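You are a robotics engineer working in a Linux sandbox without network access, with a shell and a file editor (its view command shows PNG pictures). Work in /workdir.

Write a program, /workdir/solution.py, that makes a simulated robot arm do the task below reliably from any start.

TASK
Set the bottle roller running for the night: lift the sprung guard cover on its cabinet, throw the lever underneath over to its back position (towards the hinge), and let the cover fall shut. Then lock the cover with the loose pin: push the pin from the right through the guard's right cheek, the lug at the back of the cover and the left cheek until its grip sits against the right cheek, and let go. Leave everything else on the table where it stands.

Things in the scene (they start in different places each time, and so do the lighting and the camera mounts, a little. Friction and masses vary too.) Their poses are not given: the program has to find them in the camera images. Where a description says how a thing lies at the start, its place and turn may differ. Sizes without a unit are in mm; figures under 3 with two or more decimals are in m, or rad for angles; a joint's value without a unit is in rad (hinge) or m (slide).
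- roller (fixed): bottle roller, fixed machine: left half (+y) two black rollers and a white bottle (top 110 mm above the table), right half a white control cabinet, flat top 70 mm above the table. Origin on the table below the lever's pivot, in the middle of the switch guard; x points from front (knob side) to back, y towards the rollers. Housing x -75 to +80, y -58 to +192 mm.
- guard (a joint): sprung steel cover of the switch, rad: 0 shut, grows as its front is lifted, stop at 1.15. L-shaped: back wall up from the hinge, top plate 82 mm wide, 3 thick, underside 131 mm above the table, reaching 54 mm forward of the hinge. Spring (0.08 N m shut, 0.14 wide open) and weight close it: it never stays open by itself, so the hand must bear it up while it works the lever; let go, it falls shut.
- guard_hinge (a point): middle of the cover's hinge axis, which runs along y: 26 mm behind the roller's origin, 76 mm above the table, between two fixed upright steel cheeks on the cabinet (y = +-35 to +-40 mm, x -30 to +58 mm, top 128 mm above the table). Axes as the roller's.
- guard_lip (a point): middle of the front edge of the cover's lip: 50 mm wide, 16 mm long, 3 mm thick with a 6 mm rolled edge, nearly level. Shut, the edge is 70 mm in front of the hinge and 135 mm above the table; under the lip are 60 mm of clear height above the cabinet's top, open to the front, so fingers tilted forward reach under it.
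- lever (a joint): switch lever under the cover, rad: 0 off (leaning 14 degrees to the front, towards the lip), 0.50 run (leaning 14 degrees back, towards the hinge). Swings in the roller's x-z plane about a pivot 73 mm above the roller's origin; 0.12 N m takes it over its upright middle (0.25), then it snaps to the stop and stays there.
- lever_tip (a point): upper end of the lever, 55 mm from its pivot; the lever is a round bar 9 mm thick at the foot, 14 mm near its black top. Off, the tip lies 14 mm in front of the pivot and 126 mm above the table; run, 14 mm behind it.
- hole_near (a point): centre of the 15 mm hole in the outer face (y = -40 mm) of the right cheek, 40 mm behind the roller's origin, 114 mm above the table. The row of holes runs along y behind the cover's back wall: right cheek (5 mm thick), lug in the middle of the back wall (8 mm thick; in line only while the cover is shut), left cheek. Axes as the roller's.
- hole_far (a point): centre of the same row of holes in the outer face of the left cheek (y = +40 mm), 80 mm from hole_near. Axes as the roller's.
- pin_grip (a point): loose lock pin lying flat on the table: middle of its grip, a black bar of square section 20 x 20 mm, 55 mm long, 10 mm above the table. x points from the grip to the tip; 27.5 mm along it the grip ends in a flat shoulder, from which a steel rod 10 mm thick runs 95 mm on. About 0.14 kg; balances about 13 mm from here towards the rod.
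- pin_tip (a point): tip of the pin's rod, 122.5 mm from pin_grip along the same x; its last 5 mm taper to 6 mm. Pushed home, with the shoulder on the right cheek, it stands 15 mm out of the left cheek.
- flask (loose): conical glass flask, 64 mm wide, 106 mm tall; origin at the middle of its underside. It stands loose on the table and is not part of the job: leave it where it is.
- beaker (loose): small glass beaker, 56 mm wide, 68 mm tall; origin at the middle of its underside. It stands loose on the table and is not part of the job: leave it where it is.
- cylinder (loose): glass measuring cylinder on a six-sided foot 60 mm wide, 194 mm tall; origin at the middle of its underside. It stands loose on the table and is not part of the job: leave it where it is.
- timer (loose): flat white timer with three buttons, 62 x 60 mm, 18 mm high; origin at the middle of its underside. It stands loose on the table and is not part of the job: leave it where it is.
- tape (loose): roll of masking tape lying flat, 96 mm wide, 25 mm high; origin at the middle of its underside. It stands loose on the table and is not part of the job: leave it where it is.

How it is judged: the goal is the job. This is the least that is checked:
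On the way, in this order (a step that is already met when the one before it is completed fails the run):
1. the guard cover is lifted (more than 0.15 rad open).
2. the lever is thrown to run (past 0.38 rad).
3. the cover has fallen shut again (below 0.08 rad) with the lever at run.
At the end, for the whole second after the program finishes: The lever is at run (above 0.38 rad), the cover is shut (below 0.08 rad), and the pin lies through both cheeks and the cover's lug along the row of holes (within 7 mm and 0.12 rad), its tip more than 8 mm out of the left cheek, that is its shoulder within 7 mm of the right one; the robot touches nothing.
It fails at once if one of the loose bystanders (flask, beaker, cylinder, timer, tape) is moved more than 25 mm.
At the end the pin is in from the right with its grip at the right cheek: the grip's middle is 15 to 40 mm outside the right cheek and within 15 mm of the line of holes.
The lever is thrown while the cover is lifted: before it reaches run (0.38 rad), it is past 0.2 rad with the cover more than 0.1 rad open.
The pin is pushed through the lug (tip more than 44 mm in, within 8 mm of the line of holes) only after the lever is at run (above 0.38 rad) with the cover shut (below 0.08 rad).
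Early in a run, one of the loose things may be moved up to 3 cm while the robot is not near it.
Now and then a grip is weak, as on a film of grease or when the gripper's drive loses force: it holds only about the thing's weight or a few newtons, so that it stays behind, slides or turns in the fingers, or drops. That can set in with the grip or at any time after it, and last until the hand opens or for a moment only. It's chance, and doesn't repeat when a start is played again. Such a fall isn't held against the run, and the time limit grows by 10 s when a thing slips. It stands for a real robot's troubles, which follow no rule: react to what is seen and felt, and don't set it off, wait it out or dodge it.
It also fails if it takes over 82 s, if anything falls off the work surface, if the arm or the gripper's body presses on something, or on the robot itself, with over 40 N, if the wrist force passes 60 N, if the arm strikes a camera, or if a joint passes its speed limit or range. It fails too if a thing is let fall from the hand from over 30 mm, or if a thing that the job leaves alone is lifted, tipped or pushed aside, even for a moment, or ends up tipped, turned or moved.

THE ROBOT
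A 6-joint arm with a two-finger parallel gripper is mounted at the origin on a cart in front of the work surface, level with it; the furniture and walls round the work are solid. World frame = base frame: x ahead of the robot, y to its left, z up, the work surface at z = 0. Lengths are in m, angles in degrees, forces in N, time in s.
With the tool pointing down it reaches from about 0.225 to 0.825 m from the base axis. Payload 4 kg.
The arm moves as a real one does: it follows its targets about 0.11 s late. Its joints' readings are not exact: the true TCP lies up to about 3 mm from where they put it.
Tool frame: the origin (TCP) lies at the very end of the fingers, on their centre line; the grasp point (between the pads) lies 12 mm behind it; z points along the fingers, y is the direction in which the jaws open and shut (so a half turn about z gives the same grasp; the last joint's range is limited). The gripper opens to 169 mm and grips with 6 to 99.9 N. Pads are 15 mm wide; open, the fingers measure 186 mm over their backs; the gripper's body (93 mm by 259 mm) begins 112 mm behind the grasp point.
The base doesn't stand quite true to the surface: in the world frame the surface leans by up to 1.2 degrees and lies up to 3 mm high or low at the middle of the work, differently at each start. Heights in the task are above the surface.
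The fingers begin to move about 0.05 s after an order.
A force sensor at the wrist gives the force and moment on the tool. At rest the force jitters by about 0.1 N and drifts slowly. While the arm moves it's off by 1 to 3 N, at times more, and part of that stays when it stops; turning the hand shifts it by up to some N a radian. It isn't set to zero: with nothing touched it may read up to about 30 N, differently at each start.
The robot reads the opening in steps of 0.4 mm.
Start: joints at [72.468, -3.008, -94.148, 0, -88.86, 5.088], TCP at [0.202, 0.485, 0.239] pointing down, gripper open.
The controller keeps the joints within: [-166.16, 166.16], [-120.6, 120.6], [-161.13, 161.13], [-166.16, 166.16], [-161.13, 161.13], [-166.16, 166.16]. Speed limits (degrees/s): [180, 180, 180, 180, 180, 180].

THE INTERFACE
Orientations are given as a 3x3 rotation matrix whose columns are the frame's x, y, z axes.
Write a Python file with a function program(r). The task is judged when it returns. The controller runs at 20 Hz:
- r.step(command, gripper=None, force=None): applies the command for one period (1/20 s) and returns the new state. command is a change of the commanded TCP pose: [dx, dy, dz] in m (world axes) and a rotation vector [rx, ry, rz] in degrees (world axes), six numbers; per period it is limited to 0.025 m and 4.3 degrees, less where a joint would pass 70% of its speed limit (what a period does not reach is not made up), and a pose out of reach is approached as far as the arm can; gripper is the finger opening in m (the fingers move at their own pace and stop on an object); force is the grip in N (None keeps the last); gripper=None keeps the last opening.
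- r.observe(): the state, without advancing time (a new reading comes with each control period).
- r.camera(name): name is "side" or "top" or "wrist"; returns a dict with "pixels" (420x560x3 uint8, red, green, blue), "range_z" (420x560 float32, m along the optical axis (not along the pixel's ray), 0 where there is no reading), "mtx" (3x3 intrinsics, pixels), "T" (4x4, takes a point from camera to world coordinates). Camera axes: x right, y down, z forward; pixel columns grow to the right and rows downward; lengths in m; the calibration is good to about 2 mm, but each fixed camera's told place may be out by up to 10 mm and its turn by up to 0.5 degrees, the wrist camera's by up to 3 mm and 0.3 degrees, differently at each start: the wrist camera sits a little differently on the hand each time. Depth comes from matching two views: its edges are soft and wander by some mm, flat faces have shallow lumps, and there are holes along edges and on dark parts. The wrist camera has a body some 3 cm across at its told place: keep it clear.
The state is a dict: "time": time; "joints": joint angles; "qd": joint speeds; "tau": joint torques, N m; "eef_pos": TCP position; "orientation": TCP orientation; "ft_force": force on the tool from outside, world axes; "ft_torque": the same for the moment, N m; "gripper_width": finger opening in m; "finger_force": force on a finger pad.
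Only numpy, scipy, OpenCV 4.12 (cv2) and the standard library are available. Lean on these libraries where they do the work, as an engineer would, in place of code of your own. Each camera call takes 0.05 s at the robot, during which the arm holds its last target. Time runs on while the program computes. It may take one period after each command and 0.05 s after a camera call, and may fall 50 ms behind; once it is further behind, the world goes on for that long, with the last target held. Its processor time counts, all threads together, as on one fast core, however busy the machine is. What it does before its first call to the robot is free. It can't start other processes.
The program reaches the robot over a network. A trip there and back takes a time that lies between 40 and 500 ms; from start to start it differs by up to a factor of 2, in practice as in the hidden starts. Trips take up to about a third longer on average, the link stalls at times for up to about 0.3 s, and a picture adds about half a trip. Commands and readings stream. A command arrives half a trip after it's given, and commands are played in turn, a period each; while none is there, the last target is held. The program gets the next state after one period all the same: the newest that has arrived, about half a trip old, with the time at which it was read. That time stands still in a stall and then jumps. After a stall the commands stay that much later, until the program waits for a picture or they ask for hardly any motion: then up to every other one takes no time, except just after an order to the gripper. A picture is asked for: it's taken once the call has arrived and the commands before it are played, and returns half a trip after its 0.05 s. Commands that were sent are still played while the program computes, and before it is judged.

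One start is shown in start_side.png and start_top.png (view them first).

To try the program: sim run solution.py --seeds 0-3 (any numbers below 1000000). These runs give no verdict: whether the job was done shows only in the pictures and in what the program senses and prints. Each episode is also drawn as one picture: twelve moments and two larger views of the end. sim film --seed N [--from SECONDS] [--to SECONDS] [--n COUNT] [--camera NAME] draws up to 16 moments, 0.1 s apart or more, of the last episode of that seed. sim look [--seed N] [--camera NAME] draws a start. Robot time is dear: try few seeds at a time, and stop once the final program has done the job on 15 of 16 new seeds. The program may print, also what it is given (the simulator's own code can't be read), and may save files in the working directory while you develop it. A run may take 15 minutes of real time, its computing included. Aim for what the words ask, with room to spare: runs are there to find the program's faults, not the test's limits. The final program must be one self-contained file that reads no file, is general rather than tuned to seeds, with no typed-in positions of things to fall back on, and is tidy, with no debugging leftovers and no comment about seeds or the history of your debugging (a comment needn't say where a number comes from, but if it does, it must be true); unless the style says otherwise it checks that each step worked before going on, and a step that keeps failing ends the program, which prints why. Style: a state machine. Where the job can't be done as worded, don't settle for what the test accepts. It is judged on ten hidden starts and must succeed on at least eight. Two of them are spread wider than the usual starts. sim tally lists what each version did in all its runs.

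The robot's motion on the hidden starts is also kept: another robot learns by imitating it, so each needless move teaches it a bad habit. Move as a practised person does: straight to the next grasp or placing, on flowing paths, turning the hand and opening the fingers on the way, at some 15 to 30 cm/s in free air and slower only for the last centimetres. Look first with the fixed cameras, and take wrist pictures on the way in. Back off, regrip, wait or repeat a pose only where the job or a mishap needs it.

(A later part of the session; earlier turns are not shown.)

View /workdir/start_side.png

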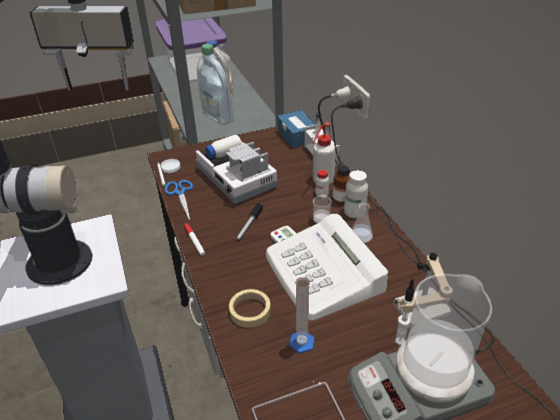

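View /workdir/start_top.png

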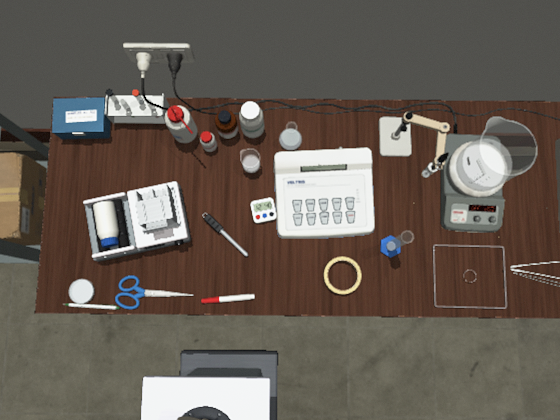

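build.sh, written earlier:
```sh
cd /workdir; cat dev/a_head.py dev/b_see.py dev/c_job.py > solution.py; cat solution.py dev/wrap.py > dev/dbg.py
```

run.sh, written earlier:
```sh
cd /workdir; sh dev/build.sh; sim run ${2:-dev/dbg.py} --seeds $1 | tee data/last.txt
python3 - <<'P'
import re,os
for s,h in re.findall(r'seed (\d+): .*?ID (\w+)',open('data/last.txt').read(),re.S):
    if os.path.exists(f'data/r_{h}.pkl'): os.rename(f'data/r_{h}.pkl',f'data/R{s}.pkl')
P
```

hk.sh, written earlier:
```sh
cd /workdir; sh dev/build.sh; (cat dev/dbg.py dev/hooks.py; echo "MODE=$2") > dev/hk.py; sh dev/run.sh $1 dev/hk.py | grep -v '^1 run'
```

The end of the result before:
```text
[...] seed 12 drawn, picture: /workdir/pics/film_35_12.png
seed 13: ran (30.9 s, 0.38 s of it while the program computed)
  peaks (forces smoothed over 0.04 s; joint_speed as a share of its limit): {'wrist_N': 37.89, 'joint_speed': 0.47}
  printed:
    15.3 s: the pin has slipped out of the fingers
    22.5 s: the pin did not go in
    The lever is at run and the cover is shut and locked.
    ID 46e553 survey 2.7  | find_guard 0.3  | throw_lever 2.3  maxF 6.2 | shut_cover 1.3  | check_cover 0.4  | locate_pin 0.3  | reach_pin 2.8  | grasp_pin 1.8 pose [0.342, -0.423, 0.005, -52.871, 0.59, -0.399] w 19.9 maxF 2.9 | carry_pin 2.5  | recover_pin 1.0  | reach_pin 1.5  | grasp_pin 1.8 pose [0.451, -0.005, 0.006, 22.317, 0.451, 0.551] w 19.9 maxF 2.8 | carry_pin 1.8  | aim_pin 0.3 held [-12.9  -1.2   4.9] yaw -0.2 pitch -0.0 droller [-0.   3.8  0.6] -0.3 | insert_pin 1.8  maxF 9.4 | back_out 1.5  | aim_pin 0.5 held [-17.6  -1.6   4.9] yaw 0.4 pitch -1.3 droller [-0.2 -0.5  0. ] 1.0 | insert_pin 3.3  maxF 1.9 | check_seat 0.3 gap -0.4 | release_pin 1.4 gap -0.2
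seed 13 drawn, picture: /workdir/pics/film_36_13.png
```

```bash
cd /workdir; sed -i 's/0.038, 0.003, 25.0/0.038, 0.003, 17.0/' dev/a_head.py; sim film --seed 12 --from 16 --to 19 --n 8;  sh dev/hk.sh 13 "[('droop',-45)]"; sh dev/hk.sh 14 "[('drop',62)]";  sh dev/hk.sh 16 "[('dropin',50)]"; ls -t pics | head -5
```

```text
picture: /workdir/pics/part_0_12.png
seed 13: ran (33.71 s, 0.39 s of it while the program computed)
  peaks (forces smoothed over 0.04 s; joint_speed as a share of its limit): {'wrist_N': 7.34, 'joint_speed': 0.61}
  printed:
    15.7 s: the pin has slipped too far in the fingers
    The lever is at run and the cover is shut and locked.
    ID 46e553 survey 2.8  | find_guard 0.3  | throw_lever 2.3  maxF 6.4 | shut_cover 1.3  | check_cover 0.4  | locate_pin 0.3  | reach_pin 2.8  | grasp_pin 2.1 pose [0.345, -0.425, 0.01, -52.476, -44.412, -0.558] w 19.9 maxF 13.7 | carry_pin 2.9  | aim_pin 0.4 held [-10.7  -1.2  12.3] yaw -0.1 pitch 45.0 droller [0. 0. 0.] 0.0 | lay_pin_down 5.8  | reach_pin 1.0  | grasp_pin 1.8 pose [0.34, -0.421, 0.005, -53.238, 0.596, -0.402] w 19.9 maxF 4.3 | carry_pin 2.7  | aim_pin 0.4 held [-12.6  -0.9   4.9] yaw -0.5 pitch -0.0 droller [-0.2  3.2  0.5] 0.6 | insert_pin 3.3  maxF 3.5 | check_seat 0.3 gap 0.2 | release_pin 1.5 gap -0.5
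seed 13 drawn, picture: /workdir/pics/film_37_13.png
seed 14: ran (17.73 s, 0.62 s of it while the program computed)
  peaks (forces smoothed over 0.04 s; joint_speed as a share of its limit): {'wrist_N': 6.22, 'joint_speed': 0.51}
  printed:
    16.0 s: the pin has slipped out of the fingers
    Stopped: the pin lies where the hand cannot take it
    ID def17e survey 2.9  | find_guard 0.3  | throw_lever 2.3  maxF 7.5 | shut_cover 1.3  | check_cover 0.3  | locate_pin 0.6  | reach_pin 2.2  | grasp_pin 1.7 pose [0.488, -0.073, 0.001, -93.535, -0.413, 0.602] w 19.9 maxF 1.8 | carry_pin 3.4  | aim_pin 0.3 held [-12.   0.   5.] yaw 0.0 pitch 0.0 droller [ 0. -0.  0.] -0.0 | recover_pin 0.7 
seed 14 drawn, picture: /workdir/pics/film_38_14.png
seed 16: ran (21.28 s, 0.24 s of it while the program computed)
  peaks (forces smoothed over 0.04 s; joint_speed as a share of its limit): {'wrist_N': 6.17, 'joint_speed': 0.62}
  printed:
    16.2 s: the grip has stopped short of the cheek
    The lever is at run and the cover is shut and locked.
    ID 615590 survey 2.5  | find_guard 0.3  | throw_lever 2.3  maxF 6.8 | shut_cover 1.2  | check_cover 0.4  | locate_pin 0.2  | reach_pin 2.1  | grasp_pin 1.6 pose [0.439, -0.159, 0.006, 48.97, 0.544, -0.061] w 19.9 maxF 3.2 | carry_pin 1.6  | aim_pin 0.2 held [-12.4   0.7   5.4] yaw 0.1 pitch -0.0 droller [-0.8 -0.   1.6] -0.1 | insert_pin 3.2  maxF 5.3 | check_seat 0.5 gap 7.6 | push_home 2.1  maxF 8.8 | check_seat 0.2 gap -0.0 | release_pin 1.4 gap -0.2
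seed 16 drawn, picture: /workdir/pics/film_39_16.png
film_39_16.png
film_38_14.png
film_37_13.png
part_0_12.png
film_36_13.png
```

View /workdir/pics/part_0_12.png

View /workdir/pics/film_38_14.png

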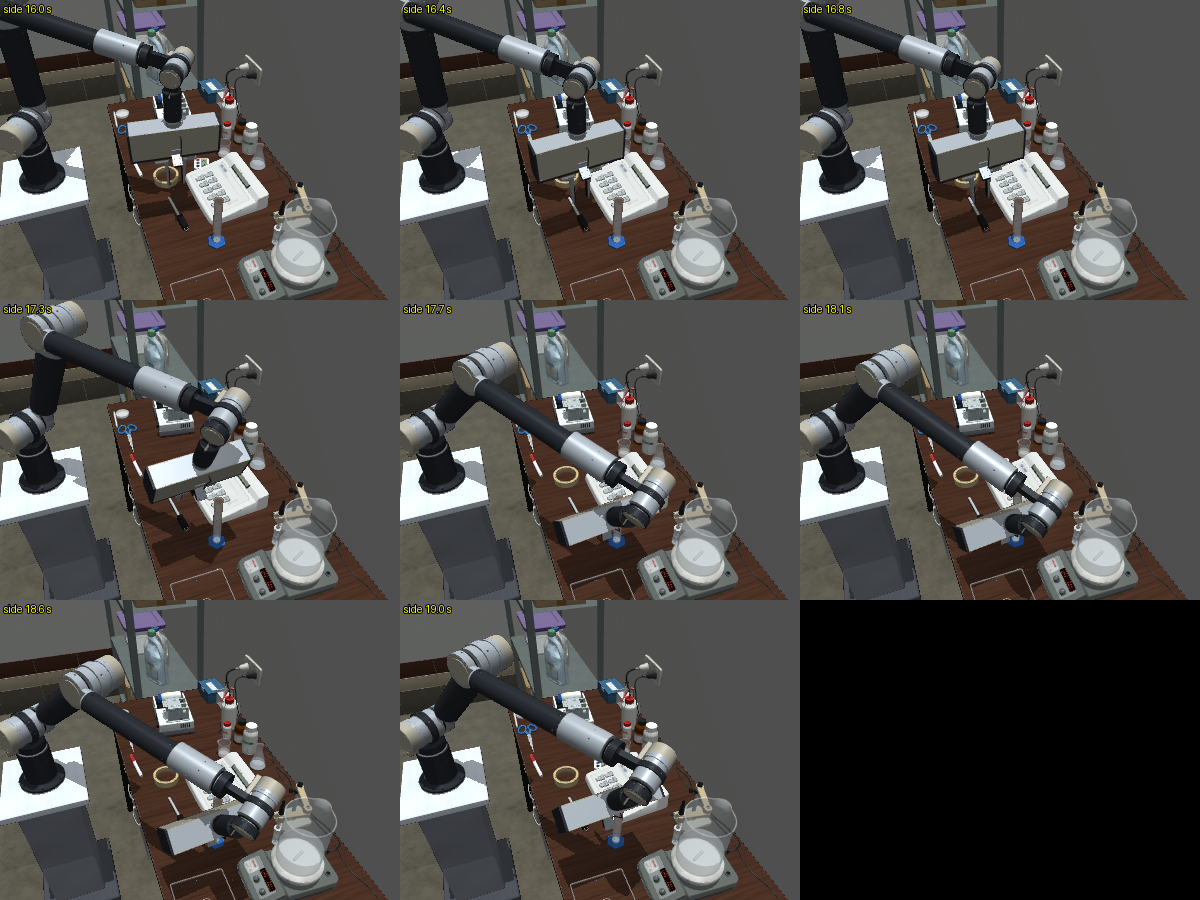

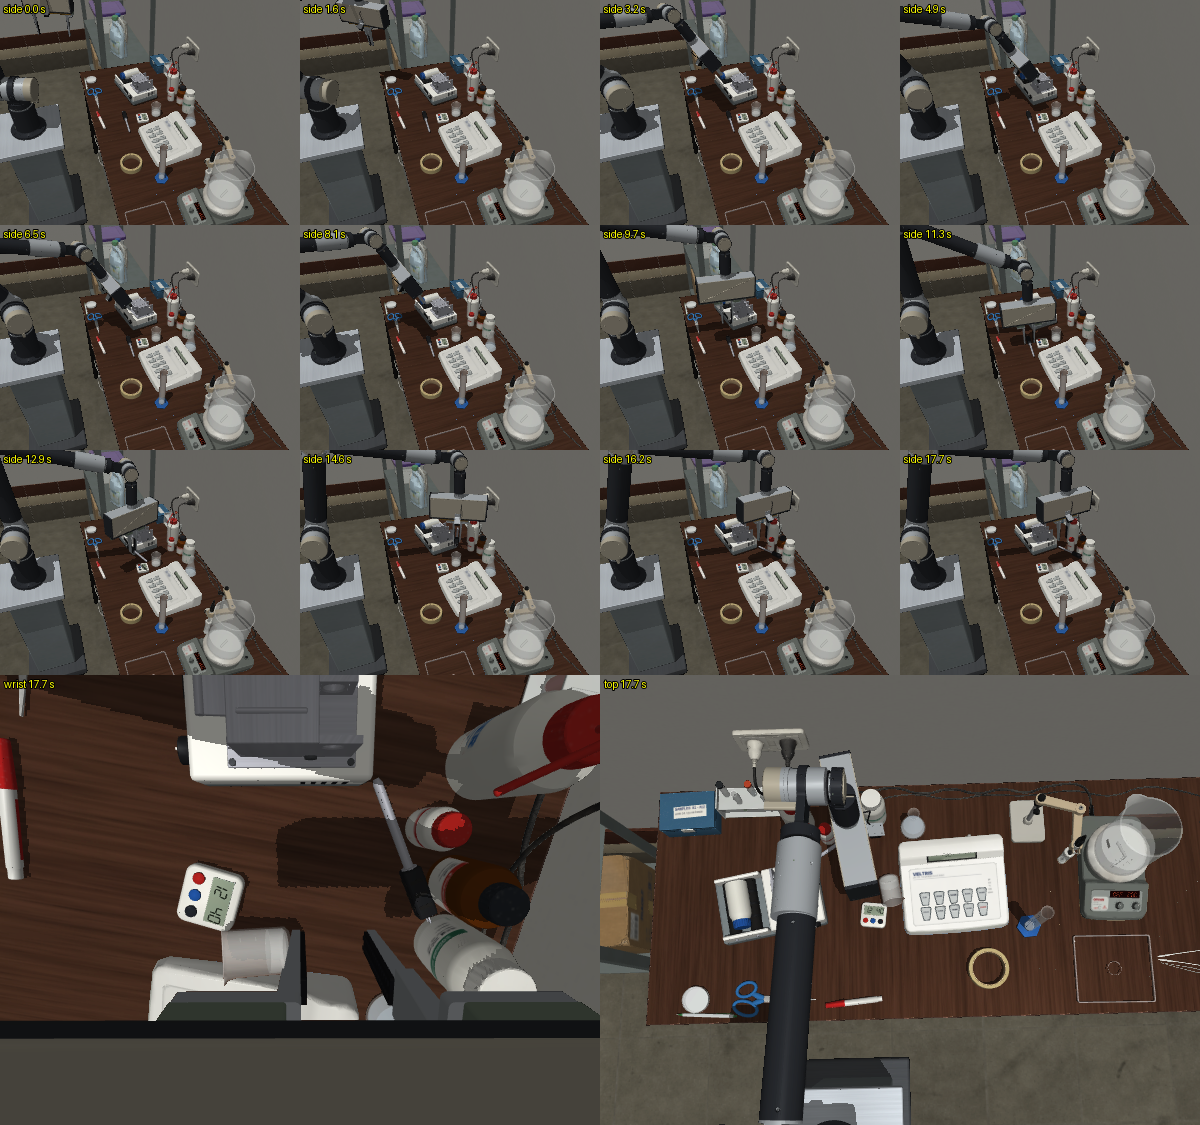

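```bash
cd /workdir; PYTHONPATH=dev python3 - <<'E'
from sub import sub
sub('dev/c_job.py',
(("        free = arm.state['ft_force']\n        legs = route(arm.pose, backed_off","        if blocked or"),'''        legs = route(arm.pose, backed_off(grasp, 0.095), self.obstacles)
        blocked = arm.move(legs + [(backed_off(grasp, 0.022), 0.2), (grasp, 0.06)],
                           until=arm.bump_below(grasp[2] + 0.06))
'''),
(("        free = arm.state['ft_force']\n        arm.move([(touch","        if arm.pose[2] > down"),'''        arm.move([(touch, 0.15), (down, 0.03)], until=arm.bump_below(touch[2] + 0.03))
'''),
('''    def grip(self):''','''    def bump_below(self, height):
        """A test for a hard contact below a height; above it the force is zeroed, as turning the hand shifts it."""
        free = self.state['ft_force']

        def bumped():
            nonlocal free
            if self.state['eef_pos'][2] > height:
                free = self.state['ft_force']
            return np.linalg.norm(self.state['ft_force'] - free) > 12.0
        return bumped

    def grip(self):'''),
("(0, -10, -20, -30, 10, 20)","(0, -10, -20, -30, 10, 20, 30)"),
("(0, -5, 5, -10, 10))","(0, -5, 5, -10, 10, -16, 16))"),
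("not -38 < lean < 25","not -38 < lean < 35"),
("self.at_hole(-self.AIM_GAP, self.AIM_HEIGHT + 0.025), 0.15","raised(arm.pose, 0.025), 0.15"),
)
E
sh dev/build.sh; cat > dev/mc.py <<'E'
import pickle,sys,time,collections
sys.path.insert(0,'.')
from solution import *
np.set_printoptions(suppress=True,linewidth=220)
rng=np.random.default_rng(0);st=collections.Counter();T=[]
for s in range(20):
    d=pickle.load(open(f'data/F{s}.pkl','rb'));pic=Picture(d['top']);tb=find_table(pic);j=Job.__new__(Job);j.roller=find_roller(pic,tb);j.pin=find_pin(pic,tb,.035)
    low=j.without_pin(apply(tb,tops(pic.cloud(tb)[pic.valid],.015)));n=0
    while n<15:
        j.pin=tb@frame((rng.uniform(.33,.6),rng.uniform(-.45,.02),.01),rng.uniform(-180,180));q=apply(inverse(j.pin),low)
        if ((q[:,0]>-.055)&(q[:,0]<.14)&(abs(q[:,1])<.03)).any() or apply(j.pin,(TIP,0,0))[0]<.3: continue
        n+=1;j.obstacles=ob=low;t=time.process_time();stage='grasp'
        try:
            g=plan_grasp(j.pin,ob);T.append(time.process_time()-t);lying=inverse(to_frame(g))@j.pin;j.held=frame(lying[:3,3]*[1,0,1],pitch=-np.degrees(np.arcsin(lying[2,0])))
            stage='reach';o=j.over_pin();r1=route(j.before_switch(),o,ob);trajectory(j.before_switch(),r1)
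            stage='down';r=route(o,backed_off(g,.095),ob);trajectory(o,r+[(backed_off(g,.022),.2),(g,.06)])
            stage='carry';B=boxes_with(j.held);r2=route(raised(g,.1),j.at_hole(-.014,.045),ob,B);tr=trajectory(g,[(raised(g,.1),.2)]+r2)
            c=clearance(tr[12::2],ob,B).min();ins=clearance([j.at_hole(x) for x in(0,.05,.095)],ob,BODY_BOXES).min();gb=clearance(g,ob,BODY_BOXES)[0]
            st['ok']+=1;st['tilted']+=int(max(abs(g[4:]))>3)
            if min(c,ins,gb)<.009 or not within_range(tr).all(): print(s,j.pin[:2,3].round(2),g[3:].round(),'grasp %.3f carry %.3f ins %.3f'%(gb,c,ins),within_range(tr).all())
        except Failure as e: st[stage]+=1;print(s,j.pin[:2,3].round(2),round(heading(j.pin)),stage,e)
print(st,max(T))
E
OMP_NUM_THREADS=1 python3 dev/mc.py
```

```text
4 [ 0.42 -0.42] [-117.   30.    9.] grasp 0.013 carry 0.023 ins 0.009 True
Counter({'ok': 300, 'tilted': 57}) 0.4700680389999974
```

```bash
cd /workdir; sh dev/hk.sh 1 "[('drop',36)]"; sh dev/run.sh 17-19; python3 dev/show.py 1,18 locate_pin,reach_pin,aim_pin,recover_pin,release_pin
```

View /workdir/m.png

```bash
cd /workdir; sed -n '/- planning/,$p' solution.py; awk 'length>120' solution.py
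```

```text
seed 1: ran (30.4 s, 0.58 s of it while the program computed)
  peaks (forces smoothed over 0.04 s; joint_speed as a share of its limit): {'wrist_N': 6.56, 'joint_speed': 0.43}
  printed:
    14.0 s: the pin has slipped out of the fingers
    The lever is at run and the cover is shut and locked.
    ID 5b3efe survey 2.5  | find_guard 0.2  | throw_lever 2.3  maxF 6.6 | shut_cover 1.3  | check_cover 0.2  | locate_pin 0.2  | reach_pin 2.6  | grasp_pin 1.6 pose [0.473, -0.41, 0.007, -71.841, 0.421, -0.848] w 19.9 maxF 3.2 | carry_pin 2.3  | recover_pin 0.7  | locate_pin 0.2  | reach_pin 3.6  | grasp_pin 1.6 pose [0.386, -0.234, 0.008, -185.848, -0.992, 0.19] w 19.9 maxF 2.3 | carry_pin 4.5  | aim_pin 0.2 held [-11.5   2.6  -0.3] yaw 0.1 pitch 0.1 droller [-1.5 -3.3  0.9] -0.0 | insert_pin 3.3  maxF 4.6 | check_seat 0.2 gap -0.7 | release_pin 1.4 gap -0.9
seed 1 drawn, picture: /workdir/pics/film_40_1.png
seed 17: ran (22.18 s, 0.56 s of it while the program computed)
  peaks (forces smoothed over 0.04 s; joint_speed as a share of its limit): {'wrist_N': 7.03, 'joint_speed': 0.43}
  printed:
    The lever is at run and the cover is shut and locked.
    ID 9fd469 survey 3.0  | find_guard 0.3  | throw_lever 2.4  maxF 7.1 | shut_cover 1.3  | check_cover 0.4  | locate_pin 0.2  | reach_pin 2.4  | grasp_pin 1.7 pose [0.445, -0.206, 0.005, -123.35, 0.894, -0.48] w 19.9 maxF 3.6 | carry_pin 3.5  | aim_pin 0.4 held [-12.4   1.1   4.6] yaw -0.3 pitch -0.1 droller [-0.7  2.5 -0.3] -0.2 | insert_pin 3.3  maxF 2.7 | check_seat 0.3 gap -0.8 | release_pin 1.5 gap -0.5
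seed 18: ran (22.62 s, 0.17 s of it while the program computed)
  peaks (forces smoothed over 0.04 s; joint_speed as a share of its limit): {'wrist_N': 6.35, 'joint_speed': 0.44}
  printed:
    The lever is at run and the cover is shut and locked.
    ID 9f054d survey 2.3  | find_guard 0.7  | throw_lever 2.9  maxF 6.6 | shut_cover 1.4  | check_cover 0.2  | locate_pin 0.2  | reach_pin 2.7  | grasp_pin 1.6 pose [0.534, -0.086, 0.008, -167.653, 0.813, -0.12] w 21.1 maxF 2.5 | carry_pin 4.0  | aim_pin 0.4 held [-11.9   1.7   4.7] yaw -7.2 pitch 0.2 droller [ 2.  -0.   1.6] 0.0 | insert_pin 3.2  maxF 4.0 | check_seat 0.3 gap -0.7 | release_pin 1.4 gap -0.9
seed 19: ran (21.52 s, 0.54 s of it while the program computed)
  peaks (forces smoothed over 0.04 s; joint_speed as a share of its limit): {'wrist_N': 7.71, 'joint_speed': 0.42}
  printed:
    The lever is at run and the cover is shut and locked.
    ID b00d79 survey 2.7  | find_guard 0.4  | throw_lever 2.3  maxF 6.5 | shut_cover 1.3  | check_cover 0.3  | locate_pin 0.3  | reach_pin 2.1  | grasp_pin 1.8 pose [0.472, -0.145, 0.002, -109.445, 0.598, 0.348] w 19.9 maxF 2.9 | carry_pin 3.3  | aim_pin 0.3 held [-12.7   1.9   5.3] yaw 0.0 pitch 0.3 droller [-3.7  0.3  0.8] 0.8 | insert_pin 3.3  maxF 2.6 | check_seat 0.5 gap 0.2 | release_pin 1.5 gap 0.0
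seed 17 drawn, picture: /workdir/pics/film_43_17.png
seed 18 drawn, picture: /workdir/pics/film_43_18.png
seed 19 drawn, picture: /workdir/pics/film_43_19.png
3 run
```

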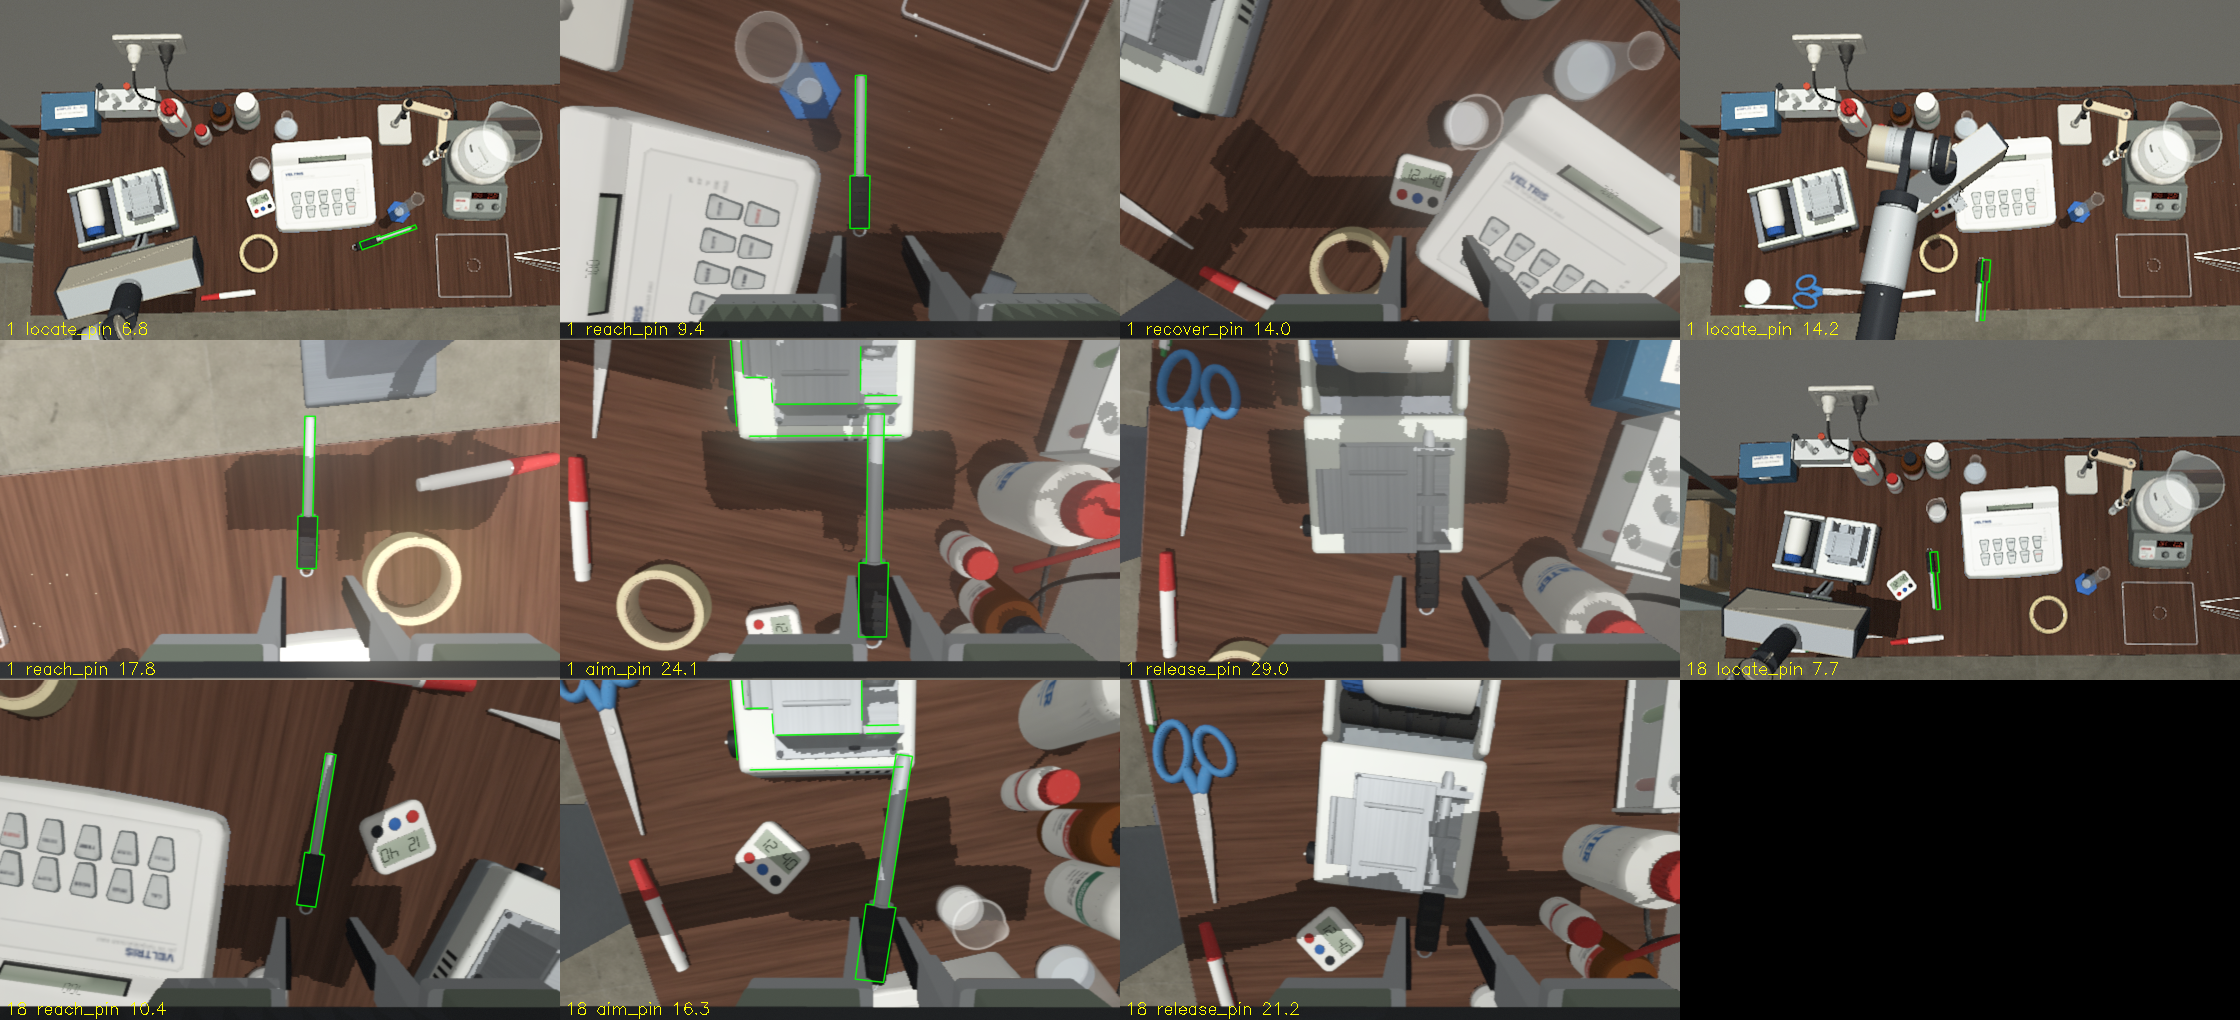

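```text
# ---------------------------------------------------------------- planning

def clearance(poses, obstacles, boxes):
    """The least distance from the boxes to the obstacles at each pose, up to MARGIN.

    Heights are known better than outlines, so room above a thing counts double.
    """
    gaps = []
    for pose in np.atleast_2d(poses):
        near = obstacles[(np.abs(obstacles[:, 0] - pose[0]) < 0.25) & (np.abs(obstacles[:, 1] - pose[1]) < 0.25)
                         & (obstacles[:, 2] > pose[2] - 0.07)]
        x, y, z = apply(inverse(to_frame(pose)), near).T[:, None]
        x0, x1, y0, y1, low = np.transpose(boxes)[..., None]
        outside = np.array([np.maximum(x0 - x, x - x1), np.maximum(y0 - y, y - y1), 2 * (low - z)])
        distance = np.linalg.norm(np.maximum(outside, 0), axis=0) + np.minimum(outside.max(axis=0), 0)
        gaps.append(distance.min(initial=MARGIN))
    return np.array(gaps)


def boxes_with(pin):
    """The hand's boxes and those round a pin that has the frame pin in the hand."""
    middles = apply(pin, [(x, 0, 0) for x in np.linspace(-0.030, TIP - 0.010, 6)])
    return HAND_BOXES + [(x - 0.015, x + 0.015, y - 0.010, y + 0.010, z - 0.010) for x, y, z in middles]


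def route(start, goal, obstacles, boxes=HAND_BOXES):
    """Legs from start to goal: straight if that is clear, else bowed upward or towards the base."""
    enough = min(clearance([start, goal], obstacles, boxes).min(), MARGIN) - 0.003
    best = (-np.inf, None)
    for height, pull, share in ((0, 0, 0.25), (0.17, 0, 0.25), (0, 0.05, 0.2), (0.17, 0.05, 0.15), (0.17, 0, 0),
                                (0.17, 0.09, 0.05), (0.23, 0, 0.15), (0.23, 0, 0), (0.28, 0, 0)):
        vias = np.array([start + share * (goal - start), goal - max(share, 0.2) * (goal - start)])
        vias[:, 2] = np.maximum(vias[:, 2], height)
        vias[0, :2] *= 1 - pull / np.linalg.norm(vias[0, :2])
        corners = [start, *vias, goal]
        path = np.vstack([np.linspace(a, b, 2 + int(max(np.linalg.norm((b - a)[:3]) / 0.02, abs(b[3] - a[3]) / 8)))[1:]
                          for a, b in zip(corners, corners[1:])])
        gap = clearance(path, obstacles, boxes).min() if within_range(path).all() else -np.inf
        if gap > best[0]:
            best = (gap, corners[1:])
        if gap >= enough:
            break
    if best[0] < min(0.004, enough):
        raise Failure('there is no clear way for the hand')
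    return [(pose, FAST) for pose in best[1]]


def room_for_cheek(pin):
    """How far the fingers stay behind the shoulder of a pin that has the frame pin in the hand."""
    return SHOULDER - apply(inverse(pin), [(0.0075, 0, 0), (0.0075, 0, 0.027)])[:, 0].max()


def plan_grasp(pin, obstacles):
    """The most upright grasp near the pin's balance point that keeps the hand clear of its neighbours."""
    options = sorted((abs(pitch) / 10 + abs(roll) / 5 + back / 0.004 + (pitch > 0) / 2, back, pitch, roll)
                     for back in (0.0, 0.008, 0.018) for pitch in (0, -10, -20, -30, 10, 20, 30)
                     for roll in (0, -5, 5, -10, 10, -16, 16))
    best = (np.inf,)
    for awkwardness, back, pitch, roll in options:
        if awkwardness >= best[0]:
            break
        along = HOLD_AT - back - 0.00025 * max(pitch, 0)
        lift = 0.005 * abs(np.sin(np.radians(pitch))) + 0.022 * abs(np.sin(np.radians(roll)))
        hand = pin @ frame((along, 0, lift), pitch=pitch, roll=roll) @ frame((0, 0, -0.005))
        pose = turned_into_range(to_pose(hand))
        gap = min(2 * clearance(pose, obstacles, FINGER_BOXES)[0], clearance(pose, obstacles, BODY_BOXES)[0])
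        cost = awkwardness + 10 * (1 - gap / MARGIN) ** 2 + 20 * (gap < 0.006)
        if cost < best[0] and within_range(pose)[0]:
            best = (cost, gap, pose)
    if len(best) == 1 or best[1] < 0.002:
        raise Failure('the pin lies where the hand cannot take it')
    return best[2]


def backed_off(pose, distance, behind=0.0):
    """The pose drawn back along the fingers, and along the hand's -x."""
    return turned_into_range(np.r_[apply(to_frame(pose), (-behind, 0, distance)), pose[3:]])


def raised(pose, height):
    return turned_into_range(pose + [0, 0, height, 0, 0, 0])


# ---------------------------------------------------------------- moving

class Arm:
    """Streams poses to the robot and keeps its newest state."""

    def __init__(self, robot):
        self.robot = robot
        self.state = robot.observe()
        joints = np.asarray(self.state['joints'])
        at_start = np.abs(joints - START_JOINTS).max() < 1.0
        self.pose = to_pose(forward_kinematics(START_JOINTS if at_start else joints))
        self.camera_to_hand = inverse(robot.camera('wrist')['T']) @ self.hand

    @property
    def hand(self):
        """The hand's frame as last read."""
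        T = np.eye(4)
        T[:3, :3], T[:3, 3] = self.state['orientation'], self.state['eef_pos']
        return T @ HAND_DOWN

    @property
    def width(self):
        return self.state['gripper_width']

    @property
    def load(self):
        """Force on the finger tips along the hand's -x, from the wrist moment; not zeroed."""
        return self.hand[:3, 1] @ self.state['ft_torque'] / SENSOR_TO_TIP

    def step(self, pose, opening=None):
        old, new = orientations(np.array([self.pose, pose]))
        turn = Rotation.from_matrix(new @ old.T).as_rotvec(degrees=True)
        self.state = self.robot.step(np.r_[pose[:3] - self.pose[:3], turn], gripper=opening,
                                     force=None if opening is None else GRIP_FORCE)
        self.pose = pose

    def move(self, legs, opening=None, until=lambda: False, blend=0.4):
        """Follows the legs; stops early and returns True when until() holds."""
        for pose in trajectory(self.pose, legs, blend):
            self.step(pose, opening)
            opening = None
            if until():
                return True
        return False

    def hold(self, until, timeout, opening=None):
        """Stays put until until() holds (True) or timeout seconds of readings have passed (False)."""
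        end = self.state['time'] + timeout
        while self.state['time'] < end:
            self.step(self.pose, opening)
            opening = None
            if until():
                return True
        return False

    def arrived(self):
        return np.linalg.norm(self.state['eef_pos'] - self.pose[:3]) < 0.0015

    def bump_below(self, height):
        """A test for a hard contact below a height; above it the force is zeroed, as turning the hand shifts it."""
        free = self.state['ft_force']

        def bumped():
            nonlocal free
            if self.state['eef_pos'][2] > height:
                free = self.state['ft_force']
            return np.linalg.norm(self.state['ft_force'] - free) > 12.0
        return bumped

    def grip(self):
        """Shuts the fingers; True if they now hold something as wide as the pin's grip."""
        self.hold(lambda: self.width < 0.005 or (self.width < 0.022 and self.state['finger_force'] > 5), 1.2, 0.0)
        return 0.017 < self.width < 0.029

    def let_go(self):
        if not self.hold(lambda: self.width > 0.032, 2.0, OPEN):
            raise Failure('the fingers do not open')

    def look(self, camera):
        picture = Picture(self.robot.camera(camera))
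        self.state = self.robot.observe()
        return picture


# ---------------------------------------------------------------- the job

class Job:
    """The state machine: each state is a method that returns the next state, the last one None."""
    MOST_VISITS = 5
    AIM_HEIGHT, AIM_GAP = 0.045, 0.014

    def __init__(self, robot):
        self.arm = Arm(robot)
        self.overview = None      # first top picture, with the arm out of the way
        self.top_table = None     # the table as the top camera has it
        self.table = None         # the same frame, set right by the wrist camera
        self.roller = None
        self.obstacles = None     # tops of everything but the pin, world frame
        self.pin = None           # the pin where it lies
        self.pin_home = None      # the hand's pose at the first grasp: a free spot to lay the pin down
        self.held = None          # the pin in the hand frame
        self.gap = None           # from the shoulder to the cheek, once the pin is in the holes
        self.trouble = ''

    def run(self):
        state, visits = self.survey, {}
        while state:
            visits[state] = visits.get(state, 0) + 1
            if visits[state] > self.MOST_VISITS:
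                raise Failure(f'{state.__name__} keeps failing: {self.trouble}')
            state = state()

    def retry(self, state, trouble):
        self.trouble = trouble
        print(f"{self.arm.state['time']:.1f} s: {trouble}")
        return state

    def at_switch(self, x, z):
        """The pose with the tips at (x, z) of the roller's frame and the fingers tilted forward."""
        return to_pose(self.roller @ frame((x, 0, z), pitch=-30))

    def before_switch(self):
        return self.at_switch(-0.100, 0.180)

    @property
    def hole(self):
        return self.roller @ frame(HOLE, yaw=90)

    def at_hole(self, depth, height=0.0):
        """The pose that has the held pin's tip this deep in the row of holes, or this high above it."""
        return to_pose(self.hole @ frame((depth - TIP, 0, height)) @ inverse(self.held))

    def tip_depth(self):
        return apply(inverse(self.hole) @ self.arm.hand @ self.held, (TIP, 0, 0))[0]

    def pin_lost(self):
        return self.arm.width < 0.006

    # ---- the lever

    def survey(self):
        self.overview = self.arm.look('top')
        self.table = self.top_table = find_table(self.overview)
        self.roller = find_roller(self.overview, self.table)
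        self.obstacles = apply(self.table, tops(self.overview.cloud(self.table)[self.overview.valid], 0.03))
        self.arm.move(route(self.arm.pose, self.before_switch(), self.obstacles), NEARLY_SHUT)
        return self.find_guard

    def find_guard(self):
        pic = self.arm.look('wrist')
        table = find_table(pic)
        x, y, _ = apply(inverse(table), self.roller[:3, 3])
        roller = refine_roller(pic, table @ frame((x, y, 0), heading(self.roller)))
        if roller is None:
            return self.retry(self.find_guard, 'the shut cover is not where the top camera put it')
        shift = apply(inverse(table), roller[:3, 3]) - apply(inverse(self.table), self.roller[:3, 3])
        self.table, self.roller = table @ frame(shift * [1, 1, 0]), roller
        return self.throw_lever

    def throw_lever(self):
        """One stroke: the fingers' upper edge bears the lip up while their tips take the lever over."""
        arm, trace, to_roller = self.arm, [], inverse(self.roller)
        free = arm.load

        def pressing():
            trace.append((apply(to_roller, arm.state['eef_pos'])[0], arm.load - free))
            return trace[-1][1] > 7.0

        def push_to(x, speed, lead_in=()):
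            if not arm.move([*lead_in, (self.at_switch(x, 0.112), speed)], until=pressing):
                arm.hold(lambda: pressing() or arm.arrived(), 0.8)
            places, loads = np.transpose(trace)
            return places, ndimage.median_filter(loads, 3, mode='nearest')

        x, load = push_to(-0.0065, 0.03, [(self.at_switch(-0.072, 0.116), 0.2), (self.at_switch(-0.050, 0.106), 0.1),
                                          (self.at_switch(-0.028, 0.112), 0.055)])
        # The cover's load eases as it opens; the lever adds to it and lets go once it is over its middle.
        under = x > -0.034
        extra = load[under] - np.minimum.accumulate(load[under])
        met = x[under][extra > 0.8].min(initial=np.inf)
        if met < -0.012:
            if x[-1] < met + 0.013 and load[-1] < 5.0:
                x, load = push_to(met + 0.017, 0.02)
            if x[-1] > met + 0.013 and 0.3 < load[-1] < load[x > met].max(initial=0.0) - 1.0:
                return self.shut_cover
        # No clear snap: the lever is at run only if its stop is felt where it should be.
        if load[-1] < 5.0 and x[-1] > -0.010:
            x, load = push_to(0.004, 0.004)
        if trace[-1][1] > 5.0 and x[-1] > -0.010:
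            return self.shut_cover
        self.withdraw()
        return self.retry(self.find_guard, 'the lever was not felt to go over')

    def withdraw(self):
        self.arm.move([(self.at_switch(-0.045, 0.109), 0.09), (self.at_switch(-0.075, 0.115), 0.15),
                       (self.before_switch(), FAST)])

    def shut_cover(self):
        self.withdraw()
        return self.check_cover

    def check_cover(self):
        if not cover_is_shut(self.arm.look('wrist'), self.roller):
            return self.retry(self.check_cover, 'the cover has not fallen shut')
        return self.locate_pin

    # ---- fetching the pin

    def locate_pin(self):
        """Finds the pin, and what stands round it now, with the fixed cameras."""
        pic = self.arm.look('top')
        points, before = pic.cloud(self.top_table), self.overview.cloud(self.top_table)
        hidden = hand_pixels(pic, self.arm.hand, 6) | ndimage.maximum_filter(pic.valid & (points[..., 2] > 0.23), 13)
        pic.mask(hidden)
        seen = np.vstack([points[pic.valid], before[self.overview.valid & hidden]])
        self.obstacles = apply(self.table, tops(seen, 0.032))
        pin = find_pin(pic, self.top_table, self.highest_pin())
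        if pin is not None:
            pin = self.table @ inverse(self.top_table) @ pin
        else:
            side = self.arm.look('side')
            pin = find_pin(side, find_table(side), 0.035)
        if pin is None:
            away = to_pose(self.roller @ frame((-0.14, 0.16, 0.22)))
            self.arm.move(route(self.arm.pose, away, self.obstacles))
            return self.retry(self.locate_pin, 'the pin is not in view')
        self.pin = pin
        self.obstacles = self.without_pin(self.obstacles)
        return self.reach_pin

    def highest_pin(self):
        """The pin starts on the table, but once dropped it may lie on top of something."""
        return 0.035 if self.pin_home is None else 0.17

    def without_pin(self, points):
        x, y, z = apply(inverse(self.pin), points).T
        return points[(x < -0.048) | (x > TIP + 0.012) | (np.abs(y) > 0.022) | (z > 0.022)]

    def sight_pin(self, pic):
        """Takes the exact place of the pin and of its neighbours from a wrist picture; False if it isn't there."""
        table = find_table(pic)
        pic.mask(hand_pixels(pic, pic.T @ self.arm.camera_to_hand, 6))
        pin = find_pin(pic, table, self.highest_pin())
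        if pin is None:
            return False
        self.pin = pin
        near = apply(table, tops(pic.cloud(table)[pic.valid], 0.014))
        self.obstacles = self.without_pin(np.vstack([self.obstacles, near]))
        return True

    def over_pin(self):
        """Above the grasp and a little behind it, where the fingers don't hide the grip."""
        return backed_off(plan_grasp(self.pin, self.obstacles), 0.125, behind=0.015)

    def reach_pin(self):
        self.arm.move(route(self.arm.pose, self.over_pin(), self.obstacles), OPEN)
        if not self.sight_pin(self.arm.look('wrist')):
            return self.retry(self.locate_pin, 'the pin is not under the hand')
        return self.grasp_pin

    def grasp_pin(self):
        arm = self.arm
        grasp = plan_grasp(self.pin, self.obstacles)
        legs = route(arm.pose, backed_off(grasp, 0.095), self.obstacles)
        blocked = arm.move(legs + [(backed_off(grasp, 0.022), 0.2), (grasp, 0.06)],
                           until=arm.bump_below(grasp[2] + 0.06))
        if blocked or not arm.grip():
            arm.move([(backed_off(grasp, 0.125), 0.2)], OPEN)
            return self.retry(self.reach_pin, 'the fingers did not get hold of the grip')
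        if self.pin_home is None:
            self.pin_home = grasp
        # The jaws turn the pin into line with them.
        lying = inverse(to_frame(grasp)) @ self.pin
        self.held = frame(lying[:3, 3] * [1, 0, 1], pitch=-np.degrees(np.arcsin(lying[2, 0])))
        return self.carry_pin

    def carry_pin(self):
        arm = self.arm
        lifted = raised(arm.pose, 0.100)
        legs = route(lifted, self.at_hole(-self.AIM_GAP, self.AIM_HEIGHT), self.obstacles, boxes_with(self.held))
        arm.move([(lifted, 0.2)] + legs, until=self.pin_lost)
        return self.recover_pin if self.pin_lost() else self.aim_pin

    # ---- locking

    def aim_pin(self):
        """Measures the rod and the guard in the same picture, so that the camera's errors cancel."""
        arm = self.arm
        pic = arm.look('wrist')
        if self.pin_lost():
            return self.recover_pin
        held = held_pin(pic, pic.T @ arm.camera_to_hand)
        if held is None:
            self.held = frame((0, 0, 0.005), pitch=70 if arm.width > 0.015 else -50) @ frame((-HOLD_AT, 0, 0))
            return self.retry(self.lay_pin_down, 'the pin has swung out of view in the fingers')
        self.held = held
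        lean = np.degrees(np.arcsin(held[2, 0]))
        if arm.width < 0.017 or not -38 < lean < 35 or room_for_cheek(held) < -0.020:
            return self.retry(self.lay_pin_down, 'the pin has slipped too far in the fingers')
        roller = refine_roller(pic, self.roller, heading_known=True)
        if roller is None or not cover_is_shut(pic, roller):
            arm.move([(raised(arm.pose, 0.025), 0.15)])
            return self.retry(self.aim_pin, 'the shut cover is not seen beyond the pin')
        self.roller = roller
        if clearance([self.at_hole(d) for d in (0, ROD / 2, ROD)], self.obstacles, BODY_BOXES).min() < 0.004:
            return self.retry(self.lay_pin_down, 'held like this, the pin leaves no room for the hand')
        return self.insert_pin

    def insert_pin(self):
        end = ROD + min(0.003, room_for_cheek(self.held) - 0.002)
        return self.push([(self.at_hole(-self.AIM_GAP, 0.012), 0.12), (self.at_hole(-self.AIM_GAP + 0.003), 0.06),
                          (self.at_hole(0.008), 0.03), (self.at_hole(end - 0.008), 0.06), (self.at_hole(end), 0.025)],
                         free_before=-0.007)

    def push(self, legs, free_before=-np.inf):
        """Pushes the pin along the legs; the load is zeroed while its tip is less deep than free_before."""
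        arm = self.arm
        free, width = arm.load, arm.width

        def stuck():
            nonlocal free
            if self.tip_depth() < free_before and abs(arm.load - free) < 3.0:
                free = arm.load
            return abs(arm.load - free) > 6.0 or arm.width < min(width, 0.020) - 0.003

        stopped = arm.move(legs, until=stuck)
        if self.pin_lost():
            return self.recover_pin
        if stopped and self.tip_depth() < ROD - 0.012:
            return self.retry(self.back_out, 'the pin did not go in')
        return self.check_seat

    def check_seat(self):
        self.gap = shoulder_gap(self.arm.look('wrist'), self.hole)
        if self.pin_lost() and self.gap is None:
            return self.recover_pin
        if self.gap is None or self.gap > 0.040:
            return self.retry(self.back_out, 'the pin is not through the lug')
        if self.gap > 0.003:
            return self.retry(self.push_home, 'the grip has stopped short of the cheek')
        return self.release_pin

    def release_pin(self):
        arm = self.arm
        arm.let_go()
        arm.move([(backed_off(arm.pose, 0.060), 0.15)])
        self.gap = shoulder_gap(arm.look('wrist'), self.hole)
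        if self.gap is None:
            return self.retry(self.locate_pin, 'the pin has not stayed in the holes')
        if self.gap > 0.004:
            return self.retry(self.push_home, 'the pin has slid back')
        print('The lever is at run and the cover is shut and locked.')
        return None

    # ---- mishaps

    def push_home(self):
        """Takes a fresh grip on the pin that rests in the holes and pushes it the rest of the way."""
        arm = self.arm
        arm.let_go()
        self.held = frame((0, 0, 0.005))
        arm.move([(self.at_hole(ROD - self.gap, -0.003), 0.1)])
        if not arm.grip():
            arm.let_go()
            arm.move([(backed_off(arm.pose, 0.060), 0.15)])
            return self.retry(self.locate_pin, 'the grip is not in front of the holes')
        arm.hold(arm.arrived, 0.3)
        return self.push([(self.at_hole(ROD + 0.003, -0.002), 0.025)])

    def back_out(self):
        arm = self.arm
        arm.move([(self.at_hole(-self.AIM_GAP - 0.012), 0.08), (self.at_hole(-self.AIM_GAP, self.AIM_HEIGHT), 0.12)],
                 until=self.pin_lost)
        return self.aim_pin

    def lay_pin_down(self):
        """Lays the pin where it was found, as level as the hand can tilt it, for a fresh grasp."""
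        arm = self.arm
        droop = -np.degrees(np.arcsin(self.held[2, 0]))
        down = self.pin_home.copy()
        down[2] += 0.003
        down[4] = np.clip(-droop, -35, 30)
        hanging = -apply(frame(pitch=down[4]) @ self.held, [(TIP, 0, 0), (-SHOULDER, 0, 0)])[:, 2].min()
        down = turned_into_range(down)
        over, touch = (raised(down, max(hanging, 0) + height) for height in (0.110, 0.015))
        if clearance(down, self.obstacles, HAND_BOXES)[0] < 0.006:
            down[4] = over[4] = touch[4] = self.pin_home[4]
        if arm.move(route(arm.pose, over, self.obstacles, boxes_with(self.held)), until=self.pin_lost):
            return self.recover_pin
        arm.move([(touch, 0.15), (down, 0.03)], until=arm.bump_below(touch[2] + 0.03))
        if arm.pose[2] > down[2] + 0.020:
            raise Failure('the pin cannot be laid down')
        arm.let_go()
        arm.move([(raised(self.pin_home, 0.125), 0.2)])
        self.pin = to_frame(self.pin_home) @ frame((-HOLD_AT, 0, 0.005), pitch=-self.pin_home[4])
        return self.reach_pin

    def recover_pin(self):
        """The pin has left the fingers: lifts the hand clear and looks for it again."""
        arm = self.arm
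        arm.move([(raised(arm.pose, max(0.0, 0.150 - arm.pose[2])), 0.2)], OPEN)
        pic = arm.look('wrist')
        self.gap = shoulder_gap(pic, self.hole)
        if self.gap is not None and self.gap < 0.050:
            follow_up = self.push_home
        elif not self.sight_pin(pic):
            follow_up = self.locate_pin
        else:
            follow_up = self.grasp_pin if abs(wrap(heading(self.pin) - arm.pose[3])) < 30 else self.reach_pin
        return self.retry(follow_up, 'the pin has slipped out of the fingers')


def program(r):
    try:
        Job(r).run()
    except Failure as why:
        print(f'Stopped: {why}')
```

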